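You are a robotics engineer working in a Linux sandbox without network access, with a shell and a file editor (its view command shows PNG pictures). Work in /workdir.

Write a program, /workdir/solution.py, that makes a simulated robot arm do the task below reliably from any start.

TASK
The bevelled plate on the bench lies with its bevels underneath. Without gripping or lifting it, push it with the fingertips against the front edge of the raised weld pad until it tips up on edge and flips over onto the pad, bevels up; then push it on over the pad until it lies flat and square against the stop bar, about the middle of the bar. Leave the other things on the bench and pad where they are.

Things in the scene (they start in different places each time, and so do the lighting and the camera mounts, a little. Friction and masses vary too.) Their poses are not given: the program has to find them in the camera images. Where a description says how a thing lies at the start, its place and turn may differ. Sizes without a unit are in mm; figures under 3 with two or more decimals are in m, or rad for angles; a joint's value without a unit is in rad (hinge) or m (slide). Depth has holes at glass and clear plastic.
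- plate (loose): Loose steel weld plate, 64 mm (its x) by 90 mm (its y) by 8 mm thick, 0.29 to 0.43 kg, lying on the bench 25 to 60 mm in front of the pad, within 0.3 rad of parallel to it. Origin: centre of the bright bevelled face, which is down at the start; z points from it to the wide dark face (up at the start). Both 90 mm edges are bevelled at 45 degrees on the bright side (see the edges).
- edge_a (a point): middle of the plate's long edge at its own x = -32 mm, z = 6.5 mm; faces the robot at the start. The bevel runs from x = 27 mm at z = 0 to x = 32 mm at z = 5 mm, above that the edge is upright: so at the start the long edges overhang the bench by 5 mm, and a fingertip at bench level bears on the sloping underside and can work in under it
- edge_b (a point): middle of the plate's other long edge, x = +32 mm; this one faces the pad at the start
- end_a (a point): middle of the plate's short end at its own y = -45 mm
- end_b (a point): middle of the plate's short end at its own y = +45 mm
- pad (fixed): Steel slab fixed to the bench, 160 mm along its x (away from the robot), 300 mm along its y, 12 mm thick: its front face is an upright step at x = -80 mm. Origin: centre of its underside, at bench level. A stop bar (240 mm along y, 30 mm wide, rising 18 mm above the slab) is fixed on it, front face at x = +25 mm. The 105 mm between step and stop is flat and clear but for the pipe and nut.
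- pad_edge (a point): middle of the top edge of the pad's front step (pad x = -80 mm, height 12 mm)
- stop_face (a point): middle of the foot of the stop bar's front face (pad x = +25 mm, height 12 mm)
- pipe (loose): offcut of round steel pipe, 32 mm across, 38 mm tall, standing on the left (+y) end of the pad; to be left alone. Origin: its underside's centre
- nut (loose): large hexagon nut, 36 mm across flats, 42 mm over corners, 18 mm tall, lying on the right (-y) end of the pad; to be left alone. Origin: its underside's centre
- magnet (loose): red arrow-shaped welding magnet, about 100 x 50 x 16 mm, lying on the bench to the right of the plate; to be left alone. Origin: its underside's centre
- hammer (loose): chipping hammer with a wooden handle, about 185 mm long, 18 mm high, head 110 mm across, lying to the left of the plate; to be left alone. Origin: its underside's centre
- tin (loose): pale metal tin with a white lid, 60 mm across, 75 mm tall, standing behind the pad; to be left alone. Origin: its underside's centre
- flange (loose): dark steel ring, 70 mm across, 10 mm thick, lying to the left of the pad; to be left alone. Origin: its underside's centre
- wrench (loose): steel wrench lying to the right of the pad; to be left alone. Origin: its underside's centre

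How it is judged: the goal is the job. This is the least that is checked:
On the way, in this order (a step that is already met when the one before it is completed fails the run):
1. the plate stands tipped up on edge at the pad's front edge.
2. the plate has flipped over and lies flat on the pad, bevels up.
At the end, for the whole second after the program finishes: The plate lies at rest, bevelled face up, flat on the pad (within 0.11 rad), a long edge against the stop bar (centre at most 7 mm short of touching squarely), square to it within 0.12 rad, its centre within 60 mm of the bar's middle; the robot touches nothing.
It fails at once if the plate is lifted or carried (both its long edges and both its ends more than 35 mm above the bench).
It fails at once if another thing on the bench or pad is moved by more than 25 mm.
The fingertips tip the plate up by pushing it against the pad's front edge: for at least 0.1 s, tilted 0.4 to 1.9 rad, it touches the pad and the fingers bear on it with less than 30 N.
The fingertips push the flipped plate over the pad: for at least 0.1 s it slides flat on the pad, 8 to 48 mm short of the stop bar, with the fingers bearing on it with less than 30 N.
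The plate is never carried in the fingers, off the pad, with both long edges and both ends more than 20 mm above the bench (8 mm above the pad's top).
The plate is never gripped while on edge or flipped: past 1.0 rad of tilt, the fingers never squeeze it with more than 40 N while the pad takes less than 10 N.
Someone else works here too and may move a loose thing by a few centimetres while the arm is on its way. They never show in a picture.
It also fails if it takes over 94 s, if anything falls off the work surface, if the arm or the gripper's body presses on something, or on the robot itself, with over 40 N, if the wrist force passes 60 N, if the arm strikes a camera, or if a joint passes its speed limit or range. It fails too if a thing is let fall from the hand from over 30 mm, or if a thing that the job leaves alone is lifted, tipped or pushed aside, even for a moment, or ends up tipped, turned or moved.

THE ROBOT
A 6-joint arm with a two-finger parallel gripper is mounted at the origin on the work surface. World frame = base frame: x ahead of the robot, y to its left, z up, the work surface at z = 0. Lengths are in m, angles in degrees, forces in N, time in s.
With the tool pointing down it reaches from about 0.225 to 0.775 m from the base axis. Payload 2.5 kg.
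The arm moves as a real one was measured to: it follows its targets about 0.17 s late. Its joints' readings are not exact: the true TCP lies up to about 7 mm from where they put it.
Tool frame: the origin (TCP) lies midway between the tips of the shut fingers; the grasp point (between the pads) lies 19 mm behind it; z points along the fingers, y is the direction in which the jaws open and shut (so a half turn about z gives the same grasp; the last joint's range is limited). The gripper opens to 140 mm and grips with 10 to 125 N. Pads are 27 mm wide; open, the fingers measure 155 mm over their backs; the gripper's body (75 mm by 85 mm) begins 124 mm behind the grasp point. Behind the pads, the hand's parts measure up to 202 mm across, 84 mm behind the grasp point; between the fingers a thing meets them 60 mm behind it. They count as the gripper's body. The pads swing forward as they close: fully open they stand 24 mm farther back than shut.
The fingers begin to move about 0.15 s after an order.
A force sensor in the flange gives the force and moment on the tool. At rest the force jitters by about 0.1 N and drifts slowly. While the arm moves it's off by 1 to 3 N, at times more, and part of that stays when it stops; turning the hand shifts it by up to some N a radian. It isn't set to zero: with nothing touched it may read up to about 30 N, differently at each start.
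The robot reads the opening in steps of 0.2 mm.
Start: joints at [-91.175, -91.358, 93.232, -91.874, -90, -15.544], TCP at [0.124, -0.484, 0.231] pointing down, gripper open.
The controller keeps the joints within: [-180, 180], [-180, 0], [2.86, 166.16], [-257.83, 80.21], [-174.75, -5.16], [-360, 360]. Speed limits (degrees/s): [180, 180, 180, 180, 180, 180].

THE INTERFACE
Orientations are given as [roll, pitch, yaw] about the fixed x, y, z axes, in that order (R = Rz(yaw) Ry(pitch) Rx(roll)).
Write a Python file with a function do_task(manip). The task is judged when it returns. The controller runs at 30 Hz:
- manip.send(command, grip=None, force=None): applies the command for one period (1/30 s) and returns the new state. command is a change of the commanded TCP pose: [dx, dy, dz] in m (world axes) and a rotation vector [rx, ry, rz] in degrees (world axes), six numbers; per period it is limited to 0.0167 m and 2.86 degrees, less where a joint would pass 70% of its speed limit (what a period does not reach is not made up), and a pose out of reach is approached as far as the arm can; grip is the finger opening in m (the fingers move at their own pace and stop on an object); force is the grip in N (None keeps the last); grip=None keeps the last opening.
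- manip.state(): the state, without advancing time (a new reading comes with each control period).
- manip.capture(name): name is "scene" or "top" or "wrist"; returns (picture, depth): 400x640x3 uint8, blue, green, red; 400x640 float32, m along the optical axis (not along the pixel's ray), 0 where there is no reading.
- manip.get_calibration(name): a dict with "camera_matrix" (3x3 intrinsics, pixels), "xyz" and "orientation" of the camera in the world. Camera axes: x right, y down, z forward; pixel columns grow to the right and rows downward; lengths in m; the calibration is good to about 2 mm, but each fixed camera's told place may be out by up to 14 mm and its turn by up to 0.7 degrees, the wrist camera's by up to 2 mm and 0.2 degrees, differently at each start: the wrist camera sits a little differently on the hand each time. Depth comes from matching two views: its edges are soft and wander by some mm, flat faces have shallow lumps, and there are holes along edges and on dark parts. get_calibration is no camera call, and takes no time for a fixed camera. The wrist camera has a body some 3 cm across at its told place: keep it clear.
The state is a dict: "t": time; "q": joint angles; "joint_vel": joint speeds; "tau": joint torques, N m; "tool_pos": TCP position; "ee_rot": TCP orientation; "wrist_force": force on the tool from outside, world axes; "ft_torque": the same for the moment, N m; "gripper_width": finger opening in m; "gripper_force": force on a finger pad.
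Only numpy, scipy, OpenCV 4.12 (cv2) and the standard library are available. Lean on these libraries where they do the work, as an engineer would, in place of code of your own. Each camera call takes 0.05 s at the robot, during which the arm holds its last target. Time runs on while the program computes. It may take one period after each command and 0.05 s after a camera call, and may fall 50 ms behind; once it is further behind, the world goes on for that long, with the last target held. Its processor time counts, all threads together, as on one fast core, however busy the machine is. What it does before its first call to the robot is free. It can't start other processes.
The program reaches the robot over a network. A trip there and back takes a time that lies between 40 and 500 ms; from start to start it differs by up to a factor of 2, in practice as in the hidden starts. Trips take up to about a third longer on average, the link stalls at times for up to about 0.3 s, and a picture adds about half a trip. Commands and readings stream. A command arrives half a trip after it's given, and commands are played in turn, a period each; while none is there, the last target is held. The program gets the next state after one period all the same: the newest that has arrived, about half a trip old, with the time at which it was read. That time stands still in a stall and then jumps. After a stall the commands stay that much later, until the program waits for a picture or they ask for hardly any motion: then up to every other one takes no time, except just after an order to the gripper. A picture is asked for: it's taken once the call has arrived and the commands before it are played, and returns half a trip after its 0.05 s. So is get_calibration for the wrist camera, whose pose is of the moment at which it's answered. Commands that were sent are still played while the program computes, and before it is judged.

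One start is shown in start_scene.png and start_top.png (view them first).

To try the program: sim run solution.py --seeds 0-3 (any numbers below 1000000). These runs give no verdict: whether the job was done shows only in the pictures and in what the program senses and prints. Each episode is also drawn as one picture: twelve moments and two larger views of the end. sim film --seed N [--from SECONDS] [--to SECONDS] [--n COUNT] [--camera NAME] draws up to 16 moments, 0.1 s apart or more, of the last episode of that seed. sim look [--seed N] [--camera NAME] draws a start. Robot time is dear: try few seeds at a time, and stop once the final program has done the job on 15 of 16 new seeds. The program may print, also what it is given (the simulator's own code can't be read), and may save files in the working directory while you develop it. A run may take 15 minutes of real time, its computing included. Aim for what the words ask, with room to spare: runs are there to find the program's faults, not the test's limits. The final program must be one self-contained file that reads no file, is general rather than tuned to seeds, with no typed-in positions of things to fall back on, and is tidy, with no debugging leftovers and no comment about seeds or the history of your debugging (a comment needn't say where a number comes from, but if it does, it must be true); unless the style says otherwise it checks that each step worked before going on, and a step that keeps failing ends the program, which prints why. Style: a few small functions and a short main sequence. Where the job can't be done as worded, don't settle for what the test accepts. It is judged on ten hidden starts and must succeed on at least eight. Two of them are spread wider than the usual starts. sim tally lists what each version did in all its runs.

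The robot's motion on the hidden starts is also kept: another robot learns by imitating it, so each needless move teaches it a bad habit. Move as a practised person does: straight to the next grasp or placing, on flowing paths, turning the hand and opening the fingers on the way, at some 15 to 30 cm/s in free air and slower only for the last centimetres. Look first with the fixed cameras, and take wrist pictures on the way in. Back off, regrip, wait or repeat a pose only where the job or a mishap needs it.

View /workdir/start_scene.png

View /workdir/start_top.png

```bash
cd /workdir; ls -la; sim --help; sim run --help; sim film --help; sim look --help; nproc; python3 -V
```

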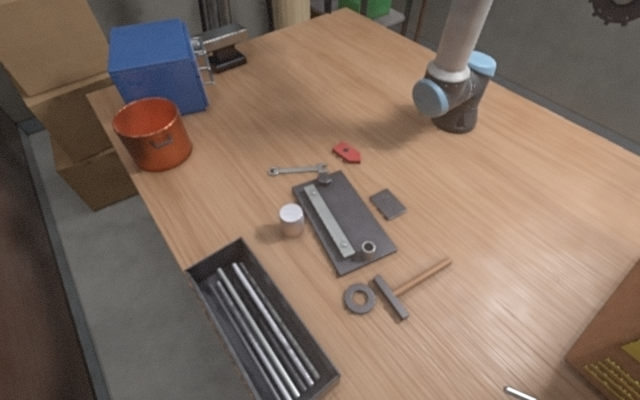

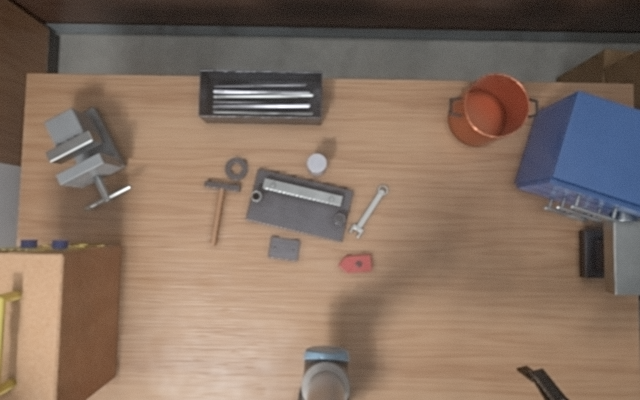

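```text
total 672
drwxr-xr-x  3 agent agent   4096 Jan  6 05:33 .
drwxr-xr-x 23 root  root    4096 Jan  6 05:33 ..
drwxr-xr-x  2 agent agent   4096 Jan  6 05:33 pics
-rw-r--r--  1 agent agent 351110 Jan  1  1970 start_scene.png
-rw-r--r--  1 agent agent 323457 Jan  1  1970 start_top.png
usage: sim [-h] {run,look,film,tally} ...

positional arguments:
  {run,look,film,tally}

options:
  -h, --help            show this help message and exit
usage: sim run [-h] [--seeds SEEDS] [--film] program

positional arguments:
  program

options:
  -h, --help     show this help message and exit
  --seeds SEEDS
  --film
usage: sim film [-h] [--seed SEED] [--from START] [--to STOP] [--n N]
                [--camera CAMERA]

options:
  -h, --help       show this help message and exit
  --seed SEED
  --from START
  --to STOP
  --n N
  --camera CAMERA
usage: sim look [-h] [--seed SEED] [--camera CAMERA]

options:
  -h, --help       show this help message and exit
  --seed SEED
  --camera CAMERA
4
Python 3.13.15
```

```bash
cd /workdir; mkdir -p dev; cat > dev/probe1.py <<'E'
import numpy as np, cv2, pickle
from scipy.spatial.transform import Rotation as Ro
def rot(s): return Ro.from_euler('xyz',s['ee_rot'],degrees=True)
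def do_task(m):
    D={}
    s=m.state(); print(s)
    def cap(n,k):
        im,d=m.capture(n); c=m.get_calibration(n); D[k]=(im,d,c,m.state()); print(k,c,m.state()['t'])
    for n in('top','scene','wrist'): cap(n,n)
    P=[np.array(s['tool_pos']),rot(s)]
    def go(p,R,T,grip=None):
        n=int(T*30); dp=np.array(p)-P[0]; dr=(R*P[1].inv()).as_rotvec(degrees=True)
        u=np.linspace(0,1,n+1); u=u*u*(3-2*u)
        for w in np.diff(u): m.send(list(dp*w)+list(dr*w),grip=grip)
        P[0]=np.array(p);P[1]=R
        for i in range(20): s=m.send([0]*6)
        print(s)
    R0=P[1]
    Rd=Ro.from_euler('z',90,degrees=True)*R0
    e=rot(s).as_euler('xyz',degrees=True); print(e)
    go([.42,-.1,.25],Rd,3,0.04); cap('wrist','w1')
    go([.42,.08,.15],Rd,2,0.0); cap('wrist','w2');cap('scene','s2');cap('top','t2')
    go([.42,.08,.08],Rd,2,0.04); cap('wrist','w3');cap('scene','s3')
    pickle.dump(D,open('dev/p1.pkl','wb'))
E
sim run dev/probe1.py --seeds 0; ls pics dev
```

```text
seed 0: ran (13.78 s)
  peaks (forces smoothed over 0.04 s; joint_speed as a share of its limit): {'wrist_N': 0.49, 'joint_speed': 0.19}
  printed:
    {'t': 0.0, 'q': array([-91.17591985, -91.35880798,  93.23375507, -91.8730949 ,
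           -90.00021046, -15.54755355]), 'joint_vel': array([ 0.07897483, -0.05716304, -0.16661305, -0.08882096, -0.14568798,
           -0.03605437]), 'tau': array([ 7.73927198e-03, -2.27919481e+01, -2.36789003e+01, -2.62386813e+00,
            9.15161971e-03,  3.58520282e-03]), 'tool_pos': array([ 0.12408494, -0.4843493 ,  0.23118574]), 'ee_rot': array([-1.79999706e+02,  1.84082528e-03, -7.56283663e+01]), 'wrist_force': array([  4.22478988,   7.75037103, -12.95828918]), 'ft_torque': array([ 0.26095789, -0.01668505,  0.07574429]), 'gripper_force': 0.0, 'gripper_width': 0.139992}
    top {'camera_matrix': array([[385.75248712,   0.        , 317.97088412],
           [  0.        , 385.75248712, 197.60036411],
           [  0.        ,   0.        ,   1.        ]]), 'xyz': array([0.52521673, 0.00924872, 1.18294187]), 'orientation': array([-1.76422879e+02, -8.71217143e-02, -9.07472458e+01])} 0.2083
    scene {'camera_matrix': array([[324.46089923,   0.        , 319.34620775],
           [  0.        , 324.46089923, 197.92177265],
           [  0.        ,   0.        ,   1.        ]]), 'xyz': array([0.90285376, 0.45467278, 0.72807413]), 'orientation': array([-141.77426894,   -0.76925682,  143.78105947])} 0.5583
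    wrist {'camera_matrix': array([[322.82361199,   0.        , 321.18474795],
           [  0.        , 322.82361199, 196.52751685],
           [  0.        ,   0.        ,   1.        ]]), 'xyz': array([ 0.14403064, -0.56161023,  0.45476944]), 'orientation': array([ 1.66233163e+02, -3.21434741e-03, -1.65697452e+02])} 1.0167
    [-1.79999706e+02  1.84082528e-03 -7.56283663e+01]
    {'t': 4.7, 'q': array([ -31.47807208, -101.03331495,   99.02635838,  -87.99462899,
            -89.99952291,  -45.84304074]), 'joint_vel': array([ 0.17856845, -0.00812587, -0.02919909, -0.06918799, -0.04085911,
            0.03012537]), 'tau': array([-1.95594345e-02, -1.51760325e+01, -2.36839677e+01, -2.61204225e+00,
            2.03110452e-02,  6.65486241e-04]), 'tool_pos': array([ 0.420006  , -0.10003352,  0.25000927]), 'ee_rot': array([ 1.79999195e+02, -1.44682219e-03,  1.43649687e+01]), 'wrist_force': array([ -3.08274539,   3.15717957, -13.23246436]), 'ft_torque': array([-0.02431151,  0.0741821 ,  0.02989096]), 'gripper_force': 0.0, 'gripper_width': 0.039976000000000005}
    w1 {'camera_matrix': array([[322.82361199,   0.        , 321.18474795],
           [  0.        , 322.82361199, 196.52751685],
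           [  0.        ,   0.        ,   1.        ]]), 'xyz': array([ 0.49725494, -0.08007896,  0.47358367]), 'orientation': array([ 1.66233179e+02, -3.27450544e-03, -7.56974783e+01])} 5.1917
    {'t': 7.85, 'q': array([  -7.48534982, -100.32376401,  113.18024939, -102.85875848,
            -90.00227311,  -21.85375622]), 'joint_vel': array([-0.10304027,  0.08617855,  0.05479761,  0.02697403, -0.19044566,
           -0.09166304]), 'tau': array([-3.04332362e-02, -1.51520152e+01, -2.31383238e+01, -2.62319544e+00,
            1.13380017e-02,  1.35754337e-02]), 'tool_pos': array([0.42001674, 0.07995098, 0.15003373]), 'ee_rot': array([ 1.79997044e+02, -1.26361619e-03,  1.43684064e+01]), 'wrist_force': array([ -2.10001321,   3.38468393, -13.31797075]), 'ft_torque': array([-0.00044038,  0.04114636,  0.0205459 ]), 'gripper_force': 0.0, 'gripper_width': 0.0}
    w2 {'camera_matrix': array([[322.82361199,   0.        , 321.18474795],
           [  0.        , 322.82361199, 196.52751685],
           [  0.        ,   0.        ,   1.        ]]), 'xyz': array([0.49725492, 0.09992114, 0.37358355]), 'orientation': array([ 1.66233159e+02, -3.26762715e-03, -7.56974529e+01])} 8.35
    s2 {'camera_matrix': array([[324.46089923,   0.        , 319.34620775],
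           [  0.        , 324.46089923, 197.92177265],
           [  0.        ,   0.        ,   1.        ]]), 'xyz': array([0.90285376, 0.45467278, 0.72807413]), 'orientation': array([-141.77426894,   -0.76925682,  143.78105947])} 8.65
    t2 {'camera_matrix': array([[385.75248712,   0.        , 317.97088412],
           [  0.        , 385.75248712, 197.60036411],
           [  0.        ,   0.        ,   1.        ]]), 'xyz': array([0.52521673, 0.00924872, 1.18294187]), 'orientation': array([-1.76422879e+02, -8.71217143e-02, -9.07472458e+01])} 8.9833
    {'t': 11.6333, 'q': array([  -7.48122452,  -96.94583403,  121.19363711, -114.24801353,
            -90.00021046,  -21.85444377]), 'joint_vel': array([ 0.08754958, -0.00908044,  0.02433488, -0.00870028,  0.03561259,
            0.03415147]), 'tau': array([ 1.06507871e-02, -1.64534223e+01, -2.17720537e+01, -2.61508885e+00,
            7.49703016e-03, -1.12664913e-02]), 'tool_pos': array([0.42001307, 0.07999343, 0.08002717]), 'ee_rot': array([ 1.79999726e+02, -1.16990577e-04,  1.43732192e+01]), 'wrist_force': array([ -3.27135602,   3.18145443, -13.06913339]), 'ft_torque': array([-0.00881831,  0.07551072,  0.02860585]), 'gripper_force': 0.0, 'gripper_width': 0.039976000000000005}
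    w3 {'camera_matrix': array([[322.82361199,   0.        , 321.18474795],
           [  0.        , 322.82361199, 196.52751685],
           [  0.        ,   0.        ,   1.        ]]), 'xyz': array([0.49725486, 0.09992115, 0.30358366]), 'orientation': array([ 1.66233166e+02, -3.26445469e-03, -7.56974719e+01])} 12.1167
    s3 {'camera_matrix': array([[324.46089923,   0.        , 319.34620775],
           [  0.        , 324.46089923, 197.92177265],
           [  0.        ,   0.        ,   1.        ]]), 'xyz': array([0.90285376, 0.45467278, 0.72807413]), 'orientation': array([-141.77426894,   -0.76925682,  143.78105947])} 12.4
seed 0 drawn, picture: /workdir/pics/film_1_0.png
1 run
dev:
p1.pkl
probe1.py

pics:
film_1_0.png
```

```bash
cd /workdir; cat > dev/v.py <<'E'
import pickle,cv2,numpy as np,sys
from scipy.spatial.transform import Rotation as Ro
D=pickle.load(open(sys.argv[1],'rb'))
def cloud(d,c):
    K=c['camera_matrix'];v,u=np.mgrid[:400,:640]
    P=np.stack([(u-K[0,2])/K[0,0]*d,(v-K[1,2])/K[1,1]*d,d],-1)
    return P@Ro.from_euler('xyz',c['orientation'],degrees=True).as_matrix().T+c['xyz']
rows=[]
for k in sys.argv[2:]:
    im,d,c=D[k][:3];z=cloud(d,c)[...,2]
    h=cv2.applyColorMap(np.clip((z+.015)/.05*255,0,255).astype('u1'),cv2.COLORMAP_TURBO);h[d==0]=0
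    rows.append(np.hstack([im,h]))
cv2.imwrite('dev/v.png',np.vstack(rows))
E
python3 dev/v.py dev/p1.pkl top w1 w2 w3
```

View /workdir/dev/v.png

View /workdir/pics/film_1_0.png

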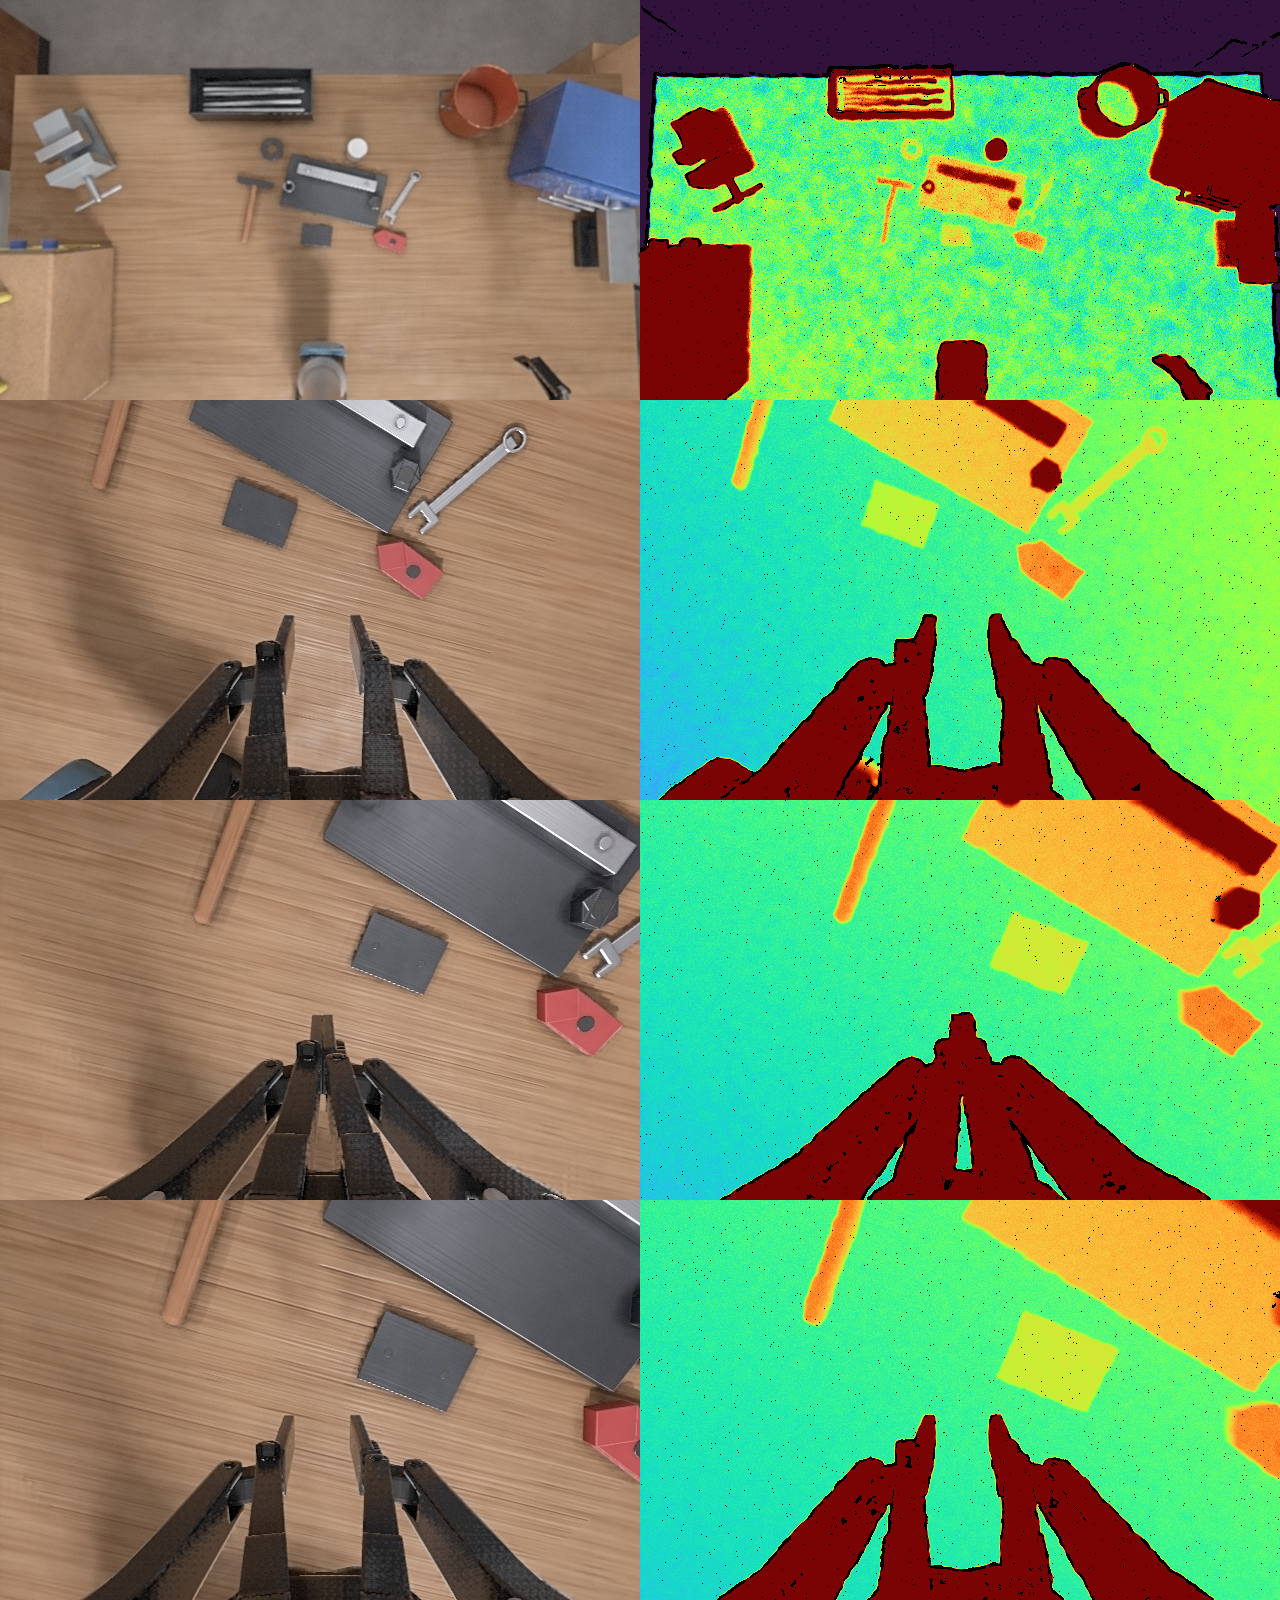

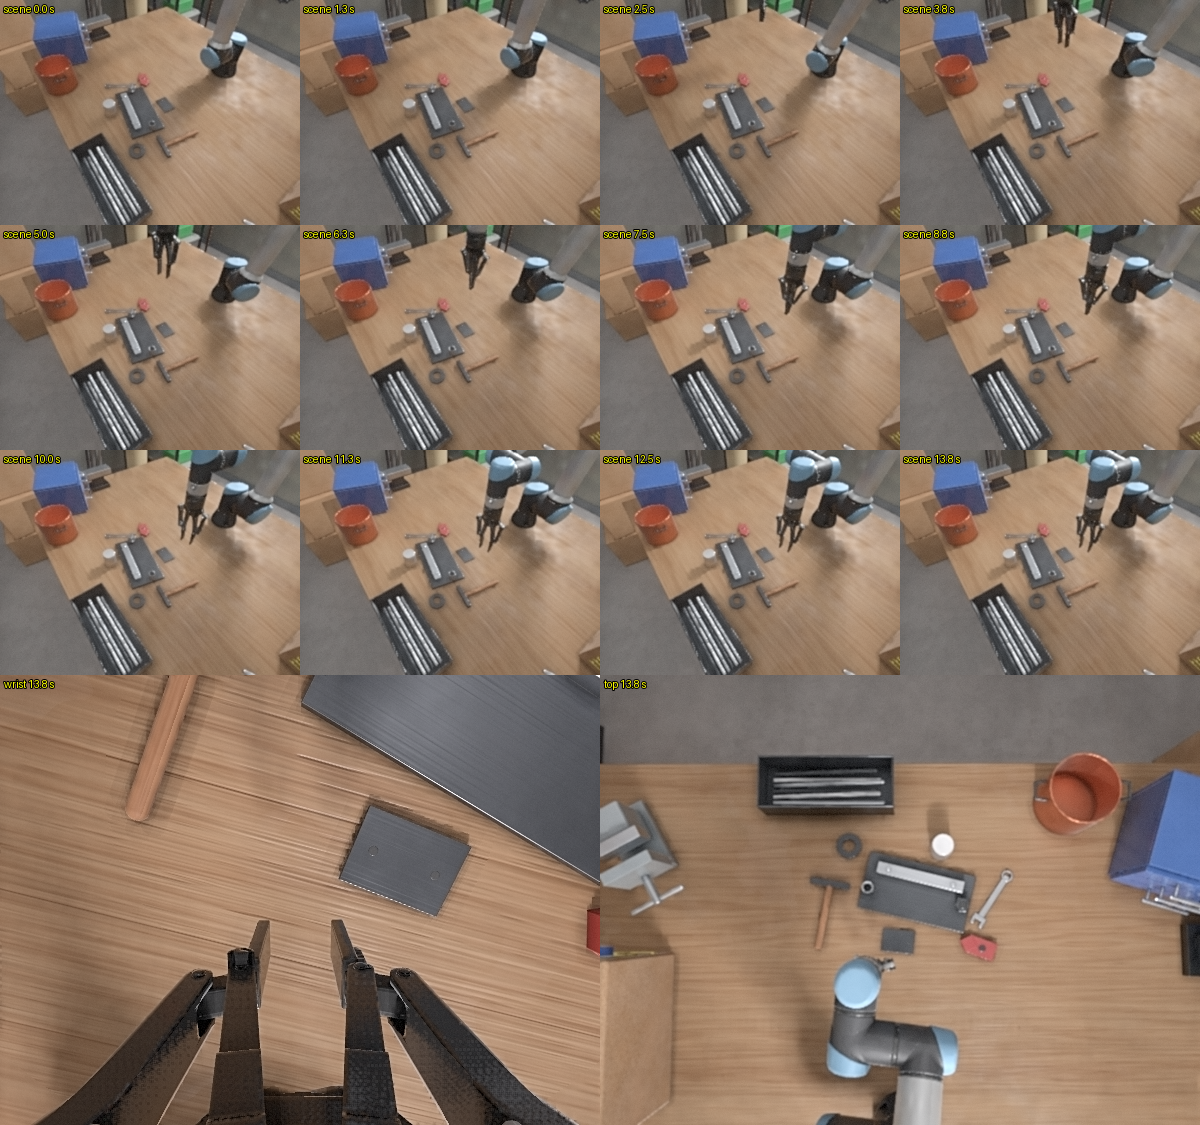

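```bash
cd /workdir; cat > dev/per.py <<'E'
import cv2
import numpy as np
from scipy.optimize import least_squares
from scipy.spatial.transform import Rotation as Ro
from scipy.special import expit
cv2.setNumThreads(1)
PLATE_W, PLATE_L, PLATE_T = 0.064, 0.090, 0.008
PAD_W, PAD_L, PAD_T = 0.160, 0.300, 0.012
STEP_X, STOP_X = -0.080, 0.025
BAR_W, BAR_L, BAR_T = 0.030, 0.240, 0.018

def turn(yaw):
    return np.array([[np.cos(yaw), -np.sin(yaw)], [np.sin(yaw), np.cos(yaw)]])
def to_local(pose, xy):
    return (xy - pose[:2]) @ turn(pose[2])
def to_world(pose, xy):
    return np.asarray(xy) @ turn(pose[2]).T + pose[:2]

def survey(depth, K, xyz, R, stride):
    v, u = np.mgrid[0:depth.shape[0]:stride, 0:depth.shape[1]:stride]
    d = depth[::stride, ::stride]
    pts = np.stack([(u - K[0, 2]) / K[0, 0] * d, (v - K[1, 2]) / K[1, 1] * d, d], -1)[d > 0]
    pts = pts @ R.T + xyz
    pts = pts[(np.abs(pts[:, 2]) < 0.06) & (np.abs(pts[:, 1]) < 0.45) & (np.abs(pts[:, 0] - 0.55) < 0.35)]
    rows = np.c_[pts[:, :2], np.ones(len(pts))]
    plane = np.array([0, 0, np.percentile(pts[:, 2], 30)])
    for band in (0.008, 0.005, 0.003, 0.002, 0.002):
        near = np.abs(pts[::4, 2] - rows[::4] @ plane) < band
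        plane = np.linalg.lstsq(rows[::4][near], pts[::4, 2][near], rcond=None)[0]
    pts[:, 2] -= rows @ plane
    return pts, plane

def slab(xy, w, l, soft):
    return expit((w / 2 - np.abs(xy[..., 0])) / soft) * expit((l / 2 - np.abs(xy[..., 1])) / soft)
def pad_shape(xy, soft):
    return PAD_T * slab(xy, PAD_W, PAD_L, soft) + BAR_T * slab(xy - [STOP_X + BAR_W / 2, 0], BAR_W, BAR_L, soft)
def plate_shape(xy, soft):
    return PLATE_T * slab(xy, PLATE_W, PLATE_L, soft)

def search(pts, shape, half, frame, span, yaws, cell):
    n = int(span / cell) * 2
    ij = np.floor(to_local(frame, pts[:, :2]) / cell + n / 2).astype(int)
    ok = ((ij >= 0) & (ij < n)).all(1)
    idx = ij[ok] @ [n, 1]
    cnt = np.bincount(idx, minlength=n*n)
    hm = (np.bincount(idx, np.clip(pts[ok, 2], -0.005, 0.03), n*n) / np.maximum(cnt, 1)).reshape(n, n).astype('f4')
    m = int(half / cell)
    grid = np.stack(np.mgrid[-m:m, -m:m] + 0.5, -1) * cell
    best = (np.inf, None)
    for yaw in yaws:
        t = shape(grid @ turn(yaw), cell / 2).astype('f4')
        cost, _, (j, i), _ = cv2.minMaxLoc(cv2.matchTemplate(hm, t, cv2.TM_SQDIFF))
        if cost < best[0]:
            best = cost, np.r_[to_world(frame, (np.array([i, j]) + m - n / 2) * cell), frame[2] + yaw]
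    return best[1]

def refine(pts, shape, size, pose, soft):
    near = pts[(np.abs(to_local(pose, pts[:, :2])) < np.array(size) / 2 + 0.012).all(1)]
    near = near[::len(near) // 4000 + 1]
    fit = least_squares(lambda p: shape(to_local(p, near[:, :2]), soft) - near[:, 2], pose,
                        loss='soft_l1', f_scale=0.002, x_scale=[1, 1, 10], max_nfev=12, xtol=1e-4)
    return fit.x, np.mean(np.abs(fit.fun)), len(near)
E
cat > dev/t.py <<'E'
from per import *
import pickle,time
D=pickle.load(open('p1.pkl','rb'))
pad=None
for k in ['top','t2','w1','w2','w3']:
    t=time.time()
    im,d,c,s=D[k]; R=Ro.from_euler('xyz',c['orientation'],degrees=True)
    top=k[0]=='t'
    pts,pl=survey(d,c['camera_matrix'],c['xyz'],R.as_matrix(),1 if top else 2)
    if top: pad=search(pts,pad_shape,.17,np.array([.55,0,0]),.42,np.arange(-.7,.71,.07),.006)
    pad,e,n=refine(pts,pad_shape,(PAD_W,PAD_L),pad,.002 if top else .001)
    p2=pts.copy(); p2[:,2]-=pad_shape(to_local(pad,pts[:,:2]),.001)
    p=search(p2,plate_shape,.056,np.r_[to_world(pad,[-.15,0]),pad[2]],.16,np.arange(-.6,.61,.1),.004)
    p,e2,n2=refine(p2,plate_shape,(PLATE_W,PLATE_L),p,.002 if top else .001)
    print(k,pl.round(4),pad.round(4),round(e,4),p.round(4),round(e2,4),to_local(pad,p[:2]).round(4),time.time()-t)
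    if not top:
        Rt=Ro.from_euler('xyz',s['ee_rot'],degrees=True)
        print(Rt.inv().apply(c['xyz']-s['tool_pos']))
        K=c['camera_matrix'];v,u=np.mgrid[:400,:640]
        P=np.stack([(u-K[0,2])/K[0,0]*d,(v-K[1,2])/K[1,1]*d,d],-1)[d>0]
        T=Rt.inv().apply(R.apply(P)+c['xyz']-s['tool_pos'])
        T=T[(abs(T[:,1])<.04)&(T[:,2]<.02)&(T[:,2]>-.03)]
        for z in np.arange(-.03,.006,.003):
            q=T[(T[:,2]>z)&(T[:,2]<z+.003)]
            if len(q):print('  ',round(z,3),len(q),np.percentile(q[:,0],[10,50,90]).round(4),np.percentile(q[:,1],[2,98]).round(4))
E
cd dev; OMP_NUM_THREADS=1 python3 t.py
python3 -c "
import pickle,cv2,numpy as np
D=pickle.load(open('p1.pkl','rb'))
a=cv2.resize(D['w3'][0][190:310,230:410],None,fx=5,fy=5,interpolation=cv2.INTER_CUBIC)
b=cv2.resize(D['w2'][0][190:310,230:410],None,fx=5,fy=5,interpolation=cv2.INTER_CUBIC)
cv2.imwrite('v.png',np.vstack([a,b]))"
```

View /workdir/dev/v.png

```text
top [-0.002   0.002   0.0069] [ 0.6213 -0.0379 -0.2448] 0.0027 [ 0.4847  0.016  -0.073 ] 0.0023 [-0.1455  0.0192] 0.06542158126831055
t2 [-0.0021  0.0021  0.007 ] [ 0.6219 -0.0377 -0.2479] 0.0028 [ 0.4857  0.0159 -0.1337] 0.002 [-0.1452  0.0186] 0.043358564376831055
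w1 [ 0.0064 -0.0092  0.0009] [ 0.6141 -0.05   -0.2498] 0.0016 [ 0.4795  0.0041 -0.1153] 0.0008 [-0.1438  0.0192] 0.020566940307617188
[ 7.97754998e-02 -1.38273439e-04 -2.23546808e-01]
   -0.03 66 [-0.0022  0.0082  0.0127] [-0.0244  0.0287]
   -0.027 68 [-0.0084  0.0091  0.0128] [-0.0247  0.0283]
   -0.024 57 [-0.0127  0.0076  0.0127] [-0.027   0.0345]
   -0.021 57 [-0.0064  0.0105  0.0129] [-0.025   0.0358]
   -0.018 35 [-0.0086  0.0117  0.013 ] [-0.0255  0.0294]
   -0.015 35 [-0.0245  0.0118  0.0127] [-0.0273  0.0261]
   -0.012 50 [-0.015   0.0077  0.0122] [-0.0273  0.0267]
   -0.009 19 [-0.0057  0.0106  0.0124] [-0.0253  0.028 ]
   -0.006 17 [-0.0258 -0.0034  0.0113] [-0.0247  0.0229]
   -0.003 13 [-0.0151  0.0091  0.0111] [-0.0257  0.0267]
   -0.0 6 [-0.0163 -0.0047  0.0037] [-0.031   0.0229]
   0.003 8 [-0.0472 -0.0047  0.0076] [-0.029   0.0362]
w2 [ 0.0107 -0.0051  0.0004] [ 0.6141 -0.0486 -0.2498] 0.0018 [ 0.4795  0.0062 -0.1316] 0.0007 [-0.144   0.0198] 0.0212552547454834
[ 7.97815885e-02 -1.30112274e-04 -2.23575327e-01]
   -0.03 38 [-0.0085  0.0122  0.0128] [-0.0212  0.0157]
   -0.027 39 [0.01   0.0124 0.0129] [-0.0072  0.0087]
   -0.024 35 [0.0063 0.0123 0.0129] [-0.0062  0.0076]
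   -0.021 36 [0.0075 0.0121 0.0128] [-0.0149  0.0072]
   -0.018 22 [0.0118 0.0124 0.0125] [-0.0048  0.009 ]
   -0.015 28 [0.0064 0.0122 0.0128] [-0.0072  0.009 ]
   -0.012 27 [0.0018 0.0121 0.0126] [-0.0048  0.0098]
   -0.009 20 [-0.0532  0.0119  0.0124] [-0.0138  0.0055]
   -0.006 13 [0.0014 0.0109 0.0122] [-0.0075  0.0104]
   -0.003 12 [-0.0888  0.0108  0.0115] [-0.0082  0.0089]
   -0.0 9 [-0.0279  0.0052  0.0105] [-0.0076  0.0184]
   0.003 7 [-0.0607  0.0001  0.0093] [-0.0016  0.0186]
w3 [ 0.0107 -0.0051  0.0002] [ 0.6142 -0.0468 -0.2504] 0.001 [ 0.4795  0.006  -0.1209] 0.0007 [-0.1436  0.0178] 0.023971080780029297
[ 7.97803662e-02 -1.29421583e-04 -2.23575925e-01]
   -0.03 73 [-0.024   0.0073  0.013 ] [-0.0269  0.0276]
   -0.027 64 [-0.0122  0.0106  0.0129] [-0.0254  0.0319]
   -0.024 67 [-0.0151  0.0069  0.0128] [-0.027   0.0274]
   -0.021 48 [-0.0093  0.011   0.0128] [-0.0259  0.0328]
   -0.018 47 [-0.0139  0.0053  0.0128] [-0.0255  0.0339]
   -0.015 63 [-0.0128  0.0057  0.0123] [-0.0284  0.0309]
   -0.012 34 [-0.0128  0.0102  0.0125] [-0.0282  0.0326]
   -0.009 23 [-0.0094  0.0109  0.012 ] [-0.0265  0.0264]
   -0.006 22 [-0.0141  0.0019  0.0112] [-0.0306  0.0276]
   -0.003 23 [-0.0234 -0.0032  0.0091] [-0.0317  0.0346]
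   -0.0 24 [-0.0247  0.0035  0.01  ] [-0.0285  0.0317]
   0.003 18 [-0.0281  0.0024  0.0093] [-0.0275  0.033 ]
```

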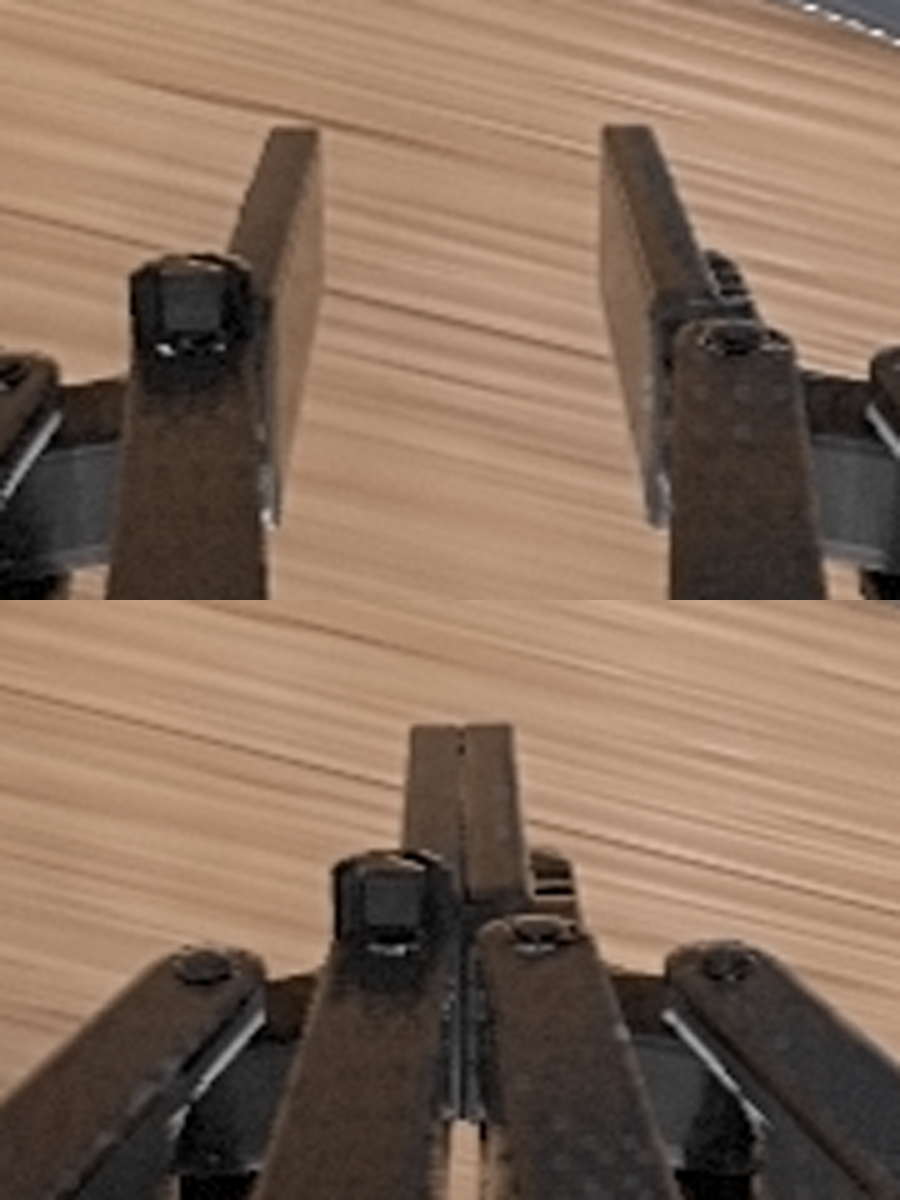

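```bash
cd /workdir; cat dev/per.py > dev/probe2.py; cat >> dev/probe2.py <<'E'
import pickle
def rot(s): return Ro.from_euler('xyz',s['ee_rot'],degrees=True)
def do_task(m):
    L=[]
    s=m.state()
    P=[np.array(s['tool_pos']),rot(s)]
    tag=['']
    def step(p,R=None,grip=None):
        R=P[1] if R is None else R
        s=m.send(list(p-P[0])+list((R*P[1].inv()).as_rotvec(degrees=True)),grip=grip)
        P[0]=np.array(p);P[1]=R; L.append((tag[0],P[0],s)); return s
    def go(p,R,T,grip=None):
        n=int(T*30);p0,R0=P; dp=np.array(p)-p0; dr=(R*R0.inv()).as_rotvec()
        u=np.linspace(0,1,n+1)[1:]; u=u*u*(3-2*u)
        for w in u: step(p0+dp*w,Ro.from_rotvec(dr*w)*R0,grip)
    def hold(n):
        for i in range(n): s=step(P[0])
        return s
    def look(k):
        im,d=m.capture(k);c=m.get_calibration(k)
        return survey(d,c['camera_matrix'],c['xyz'],Ro.from_euler('xyz',c['orientation'],degrees=True).as_matrix(),1 if k=='top' else 2)
    def plate(pts,pad,soft):
        p2=pts.copy(); p2[:,2]-=pad_shape(to_local(pad,pts[:,:2]),.001)
        p=search(p2,plate_shape,.056,np.r_[to_world(pad,[-.15,0]),pad[2]],.16,np.arange(-.6,.61,.1),.004)
        return refine(p2,plate_shape,(PLATE_W,PLATE_L),p,soft)[0]
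    down=lambda y:Ro.from_euler('xyz',[np.pi,0,y])
    pts,_=look('top')
    pad=search(pts,pad_shape,.17,np.array([.55,0,0]),.42,np.arange(-.7,.71,.07),.006)
    pad=refine(pts,pad_shape,(PAD_W,PAD_L),pad,.002)[0]; pl=plate(pts,pad,.002)
    go(np.r_[to_world(pl,[-.04,0]),.07],down(pad[2]),3.5,.044);hold(10)
    pts,plane=look('wrist')
    pad=refine(pts,pad_shape,(PAD_W,PAD_L),pad,.001)[0]; pl=plate(pts,pad,.001)
    print(pad,pl,plane)
    y=to_local(pad,pl[:2])[1]
    def W(x,z,y=y):
        xy=to_world(pad,[x,y]);return np.r_[xy,z+plane@np.r_[xy,1]]
    fw=np.r_[np.cos(pad[2]),np.sin(pad[2]),0]
    x0=to_local(pad,pl[:2])[0]-.032-.0135-.016
    go(W(x0,.004),down(pad[2]),1.2);s=hold(20);f0=s['wrist_force']
    tag[0]='bench'
    for i in range(300):
        s=step(P[0]-[0,0,.002/30])
        if (s['wrist_force']-f0)[2]>8:break
    hold(25); tag[0]='up'
    zc=[l[2]['tool_pos'][2] for l in L if l[0]=='bench' and (l[2]['wrist_force']-f0)[2]>1.5][0]-W(x0,0)[2]
    print('zc',zc)
    go(W(x0,zc+.0015),P[1],.5);s=hold(20);f0=s['wrist_force']
    tag[0]='push'
    xe=-.08-.064-.0135
    go(W(xe-.004,zc+.0015),P[1],2)
    tag[0]='wall'
    for i in range(300):
        s=step(P[0]+fw*.002/30)
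        if -(s['wrist_force']-f0)@fw>8:break
    hold(25)
    tag[0]='arc'
    p0=P[0].copy();r=0
    for th in np.radians(np.linspace(-2.7,45,240)):
        f=s['wrist_force']-f0
        e=-(f@fw)*np.cos(th)+f[2]*np.sin(th)
        r-=np.clip((12-e)*.000004,-.0001,.00005)
        s=step(p0+fw*(.064-(.064+r)*np.cos(th))+[0,0,.003+(.064+r)*np.sin(th)])
        if np.linalg.norm(f)>40:break
    hold(15)
    pickle.dump((L,pad,pl,plane,f0),open('dev/p2.pkl','wb'))
E
sim run dev/probe2.py --seeds 0
cat > dev/l.py <<'E'
import pickle,numpy as np
from per import *
L,pad,pl,plane,f0=pickle.load(open('p2.pkl','rb'))
def loc(p): return np.r_[to_local(pad,p[:2]),p[2]-plane@np.r_[p[:2],1]]*1000
np.set_printoptions(precision=2,suppress=True,linewidth=200)
for t,c,s in [l for l in L if l[0]][::4]:
    f=s['wrist_force']-f0
    print(t,round(s['t'],2),loc(c),loc(s['tool_pos']),np.r_[f[:2]@turn(pad[2]),f[2]],round(s['gripper_width'],4))
E
cd dev; python3 l.py
```

```text
seed 0: ran (27.89 s, 0.06 s of it while the program computed)
  peaks (forces smoothed over 0.04 s; joint_speed as a share of its limit): {'wrist_N': 28.36, 'joint_speed': 0.22}
  printed:
    [ 0.61430209 -0.04630056 -0.25051839] [ 0.47973546  0.00676085 -0.12398515] [ 0.01093679 -0.00632846 -0.00035528]
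    zc -0.0014063899118354527
seed 0 drawn, picture: /workdir/pics/film_2_0.png
1 run
bench 6.44 [-205.02   18.05    3.93] [-205.     18.04    4.03] [0.55 0.87 0.1 ] 0.0439
bench 6.61 [-205.02   18.05    3.67] [-205.02   18.02    4.01] [ 0.73  0.98 -0.05] 0.0439
bench 6.74 [-205.02   18.05    3.4 ] [-204.99   18.04    3.99] [0.56 0.88 0.18] 0.0439
bench 6.88 [-205.02   18.05    3.13] [-204.99   18.01    3.81] [0.44 0.88 0.13] 0.0439
bench 7.01 [-205.02   18.05    2.87] [-204.99   18.04    3.59] [0.49 0.63 0.28] 0.0439
bench 7.15 [-205.02   18.05    2.6 ] [-205.02   18.04    3.28] [0.25 0.76 0.22] 0.0439
bench 7.26 [-205.02   18.05    2.33] [-204.99   18.01    3.1 ] [0.33 0.84 0.18] 0.0439
bench 7.42 [-205.02   18.05    2.07] [-205.03   18.04    2.74] [0.32 0.68 0.02] 0.0439
bench 7.54 [-205.02   18.05    1.8 ] [-205.     18.02    2.52] [0.7  1.24 0.27] 0.0439
bench 7.67 [-205.02   18.05    1.53] [-205.02   18.03    2.25] [0.69 0.94 0.22] 0.0439
bench 7.81 [-205.02   18.05    1.27] [-205.01   18.04    1.98] [ 0.93  0.96 -0.03] 0.0439
bench 7.92 [-205.02   18.05    1.  ] [-205.02   18.05    1.74] [0.88 1.06 0.27] 0.0439
bench 8.08 [-205.02   18.05    0.73] [-205.03   18.01    1.41] [1.03 1.09 0.24] 0.0439
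bench 8.22 [-205.02   18.05    0.47] [-204.98   18.04    1.17] [0.73 0.86 0.49] 0.0439
bench 8.33 [-205.02   18.05    0.2 ] [-205.02   18.01    0.92] [0.9  0.47 0.51] 0.0439
bench 8.47 [-205.02   18.05   -0.07] [-205.02   18.02    0.65] [0.69 0.66 0.74] 0.0439
bench 8.62 [-205.02   18.05   -0.33] [-204.99   18.04    0.36] [0.62 0.37 0.55] 0.0439
bench 8.72 [-205.02   18.05   -0.6 ] [-204.99   18.03    0.16] [0.73 0.74 0.57] 0.0439
bench 8.87 [-205.02   18.05   -0.87] [-205.     18.04   -0.14] [0.52 0.75 0.42] 0.0439
bench 9.02 [-205.02   18.05   -1.13] [-205.     18.05   -0.42] [0.47 0.57 0.66] 0.0439
bench 9.14 [-205.02   18.05   -1.4 ] [-205.01   18.04   -0.68] [0.39 0.61 0.69] 0.0439
bench 9.28 [-205.02   18.05   -1.67] [-205.01   18.05   -0.97] [0.44 0.44 0.82] 0.0439
bench 9.41 [-205.02   18.05   -1.93] [-204.98   18.03   -1.21] [0.35 0.55 0.72] 0.0439
bench 9.52 [-205.02   18.05   -2.2 ] [-204.96   18.01   -1.41] [-0.17  0.3   2.33] 0.0439
bench 9.66 [-205.02   18.05   -2.47] [-204.94   18.01   -1.54] [-2.94  0.19  8.7 ] 0.0441
bench 9.81 [-205.02   18.05   -2.47] [-204.91   17.97   -1.62] [-5.81  0.14 15.01] 0.0441
bench 9.94 [-205.02   18.05   -2.47] [-204.87   17.94   -1.7 ] [-8.7   0.39 21.75] 0.0441
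bench 10.08 [-205.02   18.05   -2.47] [-204.85   17.94   -1.75] [-10.68   0.46  25.73] 0.0441
bench 10.21 [-205.02   18.05   -2.47] [-204.85   17.94   -1.76] [-10.98   0.34  26.31] 0.0441
bench 10.35 [-205.02   18.05   -2.47] [-204.82   17.93   -1.74] [-11.04   0.23  26.5 ] 0.0441
bench 10.47 [-205.02   18.05   -2.47] [-204.83   17.93   -1.75] [-10.98   0.44  26.79] 0.0441
up 10.62 [-205.02   18.05   -2.2 ] [-204.82   17.94   -1.74] [-11.16   0.3   26.72] 0.0441
up 10.72 [-205.02   18.05   -1.31] [-204.84   17.95   -1.75] [-11.23   0.06  26.46] 0.0441
up 10.88 [-205.02   18.05   -0.36] [-204.84   17.95   -1.69] [-9.39  0.35 22.6 ] 0.0441
up 11.01 [-205.02   18.05    0.09] [-204.94   18.     -1.51] [-3.06  0.3   7.33] 0.0441
up 11.15 [-205.02   18.05    0.09] [-204.99   18.04   -0.92] [0.27 0.15 0.11] 0.0439
up 11.28 [-205.02   18.05    0.09] [-205.     18.06   -0.24] [ 0.16 -0.01 -0.03] 0.0439
up 11.42 [-205.02   18.05    0.09] [-204.99   18.02    0.03] [ 0.03 -0.13 -0.02] 0.0439
up 11.55 [-205.02   18.05    0.09] [-205.     18.04    0.09] [0.23 0.44 0.02] 0.0439
up 11.67 [-205.02   18.05    0.09] [-205.02   18.03    0.08] [0. 0. 0.] 0.0439
push 11.78 [-204.47   18.05    0.09] [-205.01   18.05    0.11] [ 0.36  0.27 -0.06] 0.0439
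push 11.95 [-202.91   18.05    0.09] [-204.97   18.04    0.14] [ 0.19  0.17 -0.28] 0.0439
push 12.07 [-200.49   18.05    0.09] [-204.75   18.04    0.1 ] [ 0.4   0.01 -0.16] 0.0439
push 12.21 [-197.39   18.05    0.09] [-203.65   18.05    0.13] [-0.06  0.23  0.16] 0.0439
push 12.35 [-193.74   18.05    0.09] [-201.59   18.05    0.11] [-0.11  0.87  0.32] 0.0439
push 12.46 [-189.7    18.05    0.09] [-199.39   18.04    0.12] [-0.34  0.68  0.16] 0.0439
push 12.61 [-185.43   18.05    0.09] [-195.81   18.02    0.08] [0.21 0.89 0.3 ] 0.0439
push 12.75 [-181.09   18.05    0.09] [-191.89   18.03    0.1 ] [-0.22  0.58  0.79] 0.0439
push 12.88 [-176.82   18.05    0.09] [-188.42   18.24   -0.02] [-2.89  1.82  2.05] 0.0441
push 13.0 [-172.78   18.05    0.09] [-184.74   18.27   -0.01] [-2.35  1.65  1.9 ] 0.0441
push 13.12 [-169.13   18.05    0.09] [-180.83   18.24    0.  ] [-2.69  1.78  1.98] 0.0441
push 13.28 [-166.03   18.05    0.09] [-175.96   18.08   -0.04] [-3.06 -0.18  1.18] 0.0441
push 13.42 [-163.61   18.05    0.09] [-172.05   18.05   -0.03] [-3.2   0.85  1.1 ] 0.0441
push 13.55 [-162.05   18.05    0.09] [-168.63   18.07   -0.04] [-3.64  0.89  1.89] 0.0441
push 13.68 [-161.5    18.05    0.09] [-165.92   18.08   -0.05] [-2.93  0.36  1.56] 0.0441
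wall 13.82 [-161.23   18.05    0.09] [-163.6    18.07   -0.03] [-2.52  0.35  1.31] 0.0441
wall 13.93 [-160.97   18.05    0.09] [-162.51   18.05   -0.07] [-3.06  0.72  1.61] 0.0441
wall 14.08 [-160.7    18.05    0.08] [-161.85   18.07   -0.06] [-3.22  0.77  1.58] 0.0441
wall 14.18 [-160.43   18.05    0.08] [-161.61   18.08   -0.08] [-3.06  0.72  1.55] 0.0441
wall 14.34 [-160.17   18.05    0.08] [-161.24   18.06   -0.07] [-3.3   0.56  1.43] 0.0441
wall 14.47 [-159.9    18.05    0.07] [-160.93   18.08   -0.06] [-3.06  0.48  1.51] 0.0441
wall 14.61 [-159.63   18.05    0.07] [-160.69   18.07   -0.07] [-3.14  0.34  1.52] 0.0441
wall 14.73 [-159.37   18.05    0.07] [-160.46   18.06   -0.1 ] [-3.09  0.49  1.41] 0.0441
wall 14.86 [-159.1    18.05    0.06] [-160.19   18.08   -0.07] [-3.19  0.34  1.38] 0.0441
wall 15.02 [-158.83   18.05    0.06] [-159.85   18.05   -0.06] [-3.28  0.35  1.36] 0.0441
wall 15.12 [-158.57   18.05    0.06] [-159.64   18.05   -0.08] [-3.39  0.43  1.61] 0.0441
wall 15.26 [-158.3    18.05    0.05] [-159.42   18.09   -0.09] [-3.32  0.24  1.63] 0.0441
wall 15.42 [-158.03   18.05    0.05] [-159.09   18.07   -0.08] [-3.58  0.03  1.6 ] 0.0441
wall 15.55 [-157.77   18.05    0.05] [-158.85   18.08   -0.09] [-3.29 -0.13  1.4 ] 0.0441
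wall 15.64 [-157.5    18.05    0.04] [-158.62   18.06   -0.09] [-2.87  0.18  1.48] 0.0441
wall 15.81 [-157.23   18.05    0.04] [-158.29   18.07   -0.09] [-2.99  0.19  1.58] 0.0441
wall 15.93 [-156.97   18.05    0.04] [-158.07   18.07   -0.1 ] [-3.06  0.76  1.71] 0.0441
wall 16.08 [-156.7    18.05    0.04] [-157.77   18.06   -0.1 ] [-3.14  0.46  1.6 ] 0.0441
wall 16.22 [-156.43   18.05    0.03] [-157.5    18.09   -0.09] [-3.33  0.6   1.82] 0.0441
wall 16.34 [-156.17   18.05    0.03] [-157.26   18.08   -0.12] [-3.31  0.46  1.78] 0.0441
wall 16.48 [-155.9    18.05    0.03] [-156.96   18.09   -0.1 ] [-3.22  0.52  1.8 ] 0.0441
wall 16.62 [-155.63   18.05    0.02] [-156.71   18.06   -0.1 ] [-3.35  0.62  1.94] 0.0441
wall 16.73 [-155.37   18.05    0.02] [-156.47   18.08   -0.1 ] [-3.5   0.92  1.95] 0.0441
wall 16.88 [-155.1    18.05    0.02] [-156.33   18.07   -0.14] [-5.25  0.76  3.39] 0.0441
wall 16.99 [-154.83   18.05    0.01] [-156.22   18.09   -0.16] [-7.14  0.25  5.24] 0.0441
wall 17.14 [-154.7    18.05    0.01] [-156.14   18.07   -0.21] [-10.07   0.45   8.02] 0.0441
wall 17.27 [-154.7    18.05    0.01] [-156.09   18.08   -0.26] [-12.19   0.19   9.57] 0.0441
wall 17.41 [-154.7    18.05    0.01] [-156.02   18.08   -0.28] [-13.36  -0.03  10.82] 0.0441
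wall 17.52 [-154.7    18.05    0.01] [-156.01   18.11   -0.27] [-14.01  -0.17  11.28] 0.0441
wall 17.68 [-154.7    18.05    0.01] [-156.01   18.09   -0.27] [-13.93  -0.35  11.08] 0.0441
wall 17.81 [-154.7    18.05    0.01] [-156.02   18.09   -0.28] [-14.06  -0.14  11.06] 0.0441
arc 17.93 [-154.61   18.05   -0.  ] [-156.     18.08   -0.28] [-14.06  -0.2   11.17] 0.0441
arc 18.05 [-154.68   18.05    0.89] [-156.01   18.09   -0.28] [-13.96  -0.27  11.23] 0.0441
arc 18.2 [-154.73   18.05    1.78] [-156.01   18.08   -0.27] [-14.01  -0.27  10.54] 0.0441
arc 18.33 [-154.74   18.05    2.67] [-156.11   18.1    -0.02] [-9.57 -0.38  0.91] 0.0441
arc 18.48 [-154.69   18.05    3.56] [-156.16   18.11    0.62] [-7.71 -0.06 -1.56] 0.0441
arc 18.6 [-154.61   18.05    4.45] [-156.19   18.08    1.32] [-8.03 -0.03 -1.21] 0.0441
arc 18.73 [-154.52   18.05    5.34] [-156.15   18.04    1.92] [-7.96  0.34 -1.5 ] 0.0441
arc 18.88 [-154.41   18.05    6.22] [-156.14   18.1     2.78] [-7.7   0.11 -1.44] 0.0441
arc 19.02 [-154.3    18.05    7.1 ] [-156.1    18.11    3.66] [-7.99 -0.31 -1.59] 0.0441
arc 19.15 [-154.17   18.05    7.98] [-156.06   18.12    4.48] [-8.12  0.08 -1.39] 0.0441
arc 19.28 [-154.04   18.05    8.86] [-155.99   18.1     5.37] [-9.14  0.29 -1.36] 0.0441
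arc 19.4 [-153.9    18.05    9.73] [-155.93   18.1     6.14] [-9.53 -0.23 -1.58] 0.0441
arc 19.55 [-153.76   18.05   10.61] [-155.83   18.09    7.11] [-9.6   0.36 -1.22] 0.0439
arc 19.68 [-153.61   18.05   11.48] [-155.74   18.09    7.95] [-10.07   0.64  -0.55] 0.0439
arc 19.82 [-153.45   18.05   12.35] [-155.65   18.1     8.81] [-10.39   0.16  -0.23] 0.0439
arc 19.95 [-153.29   18.05   13.21] [-155.56   18.11    9.67] [-10.82   0.14  -0.12] 0.0439
arc 20.05 [-153.12   18.05   14.08] [-155.46   18.09   10.31] [-11.11   0.4   -0.21] 0.0439
arc 20.19 [-152.94   18.05   14.94] [-155.31   18.11   11.23] [-11.1    0.53   0.24] 0.0439
arc 20.33 [-152.76   18.05   15.8 ] [-155.17   18.11   12.15] [-11.42   0.32   0.22] 0.0439
arc 20.48 [-152.56   18.05   16.66] [-155.02   18.1    13.06] [-11.28   0.2    0.3 ] 0.0439
arc 20.61 [-152.35   18.05   17.52] [-154.85   18.14   13.93] [-11.49   0.33   0.44] 0.0439
arc 20.74 [-152.13   18.05   18.37] [-154.68   18.12   14.8 ] [-12.02   0.24   0.53] 0.0441
arc 20.88 [-151.91   18.05   19.22] [-154.5    18.12   15.7 ] [-12.39   0.07   1.11] 0.0441
arc 21.0 [-151.68   18.05   20.07] [-154.33   18.13   16.44] [-12.83   0.13   1.32] 0.0441
arc 21.14 [-151.45   18.05   20.92] [-154.12   18.13   17.35] [-12.99   0.31   1.63] 0.0441
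arc 21.26 [-151.2    18.05   21.76] [-153.93   18.12   18.1 ] [-12.87   0.22   1.94] 0.0441
arc 21.42 [-150.95   18.05   22.61] [-153.63   18.12   19.13] [-13.3    0.64   2.31] 0.0441
arc 21.53 [-150.7    18.05   23.45] [-153.45   18.15   19.88] [-13.61   0.77   2.16] 0.0441
arc 21.68 [-150.42   18.05   24.29] [-153.16   18.14   20.8 ] [-13.35   0.46   1.8 ] 0.0441
arc 21.78 [-150.14   18.05   25.12] [-152.97   18.13   21.48] [-13.09   0.87   2.37] 0.0441
arc 21.94 [-149.84   18.05   25.95] [-152.59   18.13   22.54] [-13.36   0.69   3.  ] 0.0441
arc 22.07 [-149.54   18.05   26.78] [-152.33   18.13   23.38] [-13.62   0.43   3.14] 0.0441
arc 22.15 [-149.23   18.05   27.6 ] [-152.19   18.16   23.84] [-13.77   0.55   2.97] 0.0441
arc 22.33 [-148.91   18.05   28.42] [-151.75   18.13   25.01] [-13.46   0.71   3.44] 0.0441
arc 22.46 [-148.57   18.05   29.24] [-151.52   18.14   25.67] [-13.64   0.89   3.7 ] 0.0441
arc 22.62 [-148.23   18.05   30.05] [-151.26   18.16   26.3 ] [-13.56   0.44   3.76] 0.0441
arc 22.71 [-147.87   18.05   30.86] [-151.08   18.14   26.79] [-13.08   0.59   3.67] 0.0441
arc 22.88 [-147.5    18.05   31.66] [-150.65   18.14   27.81] [-13.59   1.04   4.15] 0.0441
arc 23.0 [-147.12   18.05   32.46] [-150.3    18.12   28.59] [-13.35   0.21   4.6 ] 0.0441
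arc 23.12 [-146.73   18.05   33.25] [-149.99   18.15   29.34] [-13.41   0.05   5.01] 0.0441
arc 23.28 [-146.33   18.05   34.04] [-149.52   18.15   30.34] [-13.64   0.23   4.83] 0.0441
arc 23.4 [-145.92   18.05   34.83] [-149.18   18.16   31.06] [-13.39   0.47   5.07] 0.0441
arc 23.53 [-145.5    18.05   35.61] [-148.74   18.16   31.88] [-13.4    0.76   5.15] 0.0441
arc 23.68 [-145.07   18.05   36.38] [-148.3    18.16   32.79] [-13.56   0.13   5.79] 0.0441
arc 23.78 [-144.63   18.05   37.15] [-147.98   18.16   33.41] [-12.85   0.31   5.75] 0.0441
arc 23.95 [-144.17   18.05   37.91] [-147.4    18.16   34.43] [-12.68   0.5    5.42] 0.0441
arc 24.04 [-143.7    18.05   38.66] [-147.11   18.17   34.97] [-12.8    0.54   5.32] 0.0441
arc 24.06 [-143.21   18.05   39.4 ] [-146.99   18.16   35.1 ] [-12.68   0.38   5.17] 0.0441
arc 24.32 [-142.68   18.05   40.11] [-145.04   18.09   36.98] [-2.1   0.43  0.66] 0.0439
arc 24.44 [-142.02   18.05   40.72] [-144.56   18.11   37.66] [-1.48  0.23  0.1 ] 0.0439
arc 24.6 [-141.35   18.05   41.32] [-143.97   18.09   38.5 ] [-0.89  0.96 -0.47] 0.0439
arc 24.73 [-140.67   18.05   41.9 ] [-143.5    18.06   39.2 ] [-1.77  0.7  -0.55] 0.0439
arc 24.88 [-139.98   18.05   42.47] [-142.86   18.06   39.99] [-1.25  0.8  -0.57] 0.0439
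arc 25.02 [-139.28   18.05   43.03] [-142.25   18.07   40.59] [-1.12  0.63 -0.55] 0.0439
arc 25.15 [-138.57   18.05   43.57] [-141.58   18.06   41.2 ] [-1.28  0.58 -0.66] 0.0439
arc 25.28 [-137.86   18.05   44.11] [-140.91   18.04   41.79] [-1.66  0.29 -0.  ] 0.0439
arc 25.42 [-137.16   18.05   44.64] [-140.24   18.07   42.38] [-1.7   0.83  0.36] 0.0439
arc 25.53 [-136.45   18.05   45.16] [-139.66   18.07   42.85] [-2.73  0.53  1.12] 0.0439
arc 25.68 [-135.75   18.05   45.69] [-138.94   18.08   43.47] [-3.76  0.59  1.92] 0.0439
arc 25.78 [-135.06   18.05   46.22] [-138.46   18.11   43.89] [-4.2   0.79  3.15] 0.0439
arc 25.78 [-134.55   18.05   46.62] [-138.46   18.11   43.89] [-4.2   0.79  3.15] 0.0439
arc 26.07 [-134.55   18.05   46.62] [-137.06   18.09   45.02] [-5.92  0.45  5.56] 0.0439
arc 26.22 [-134.55   18.05   46.62] [-136.31   18.1    45.62] [-6.92  0.35  5.6 ] 0.0441
arc 26.33 [-134.55   18.05   46.62] [-135.73   18.11   46.12] [-7.01  0.25  6.2 ] 0.0441
```

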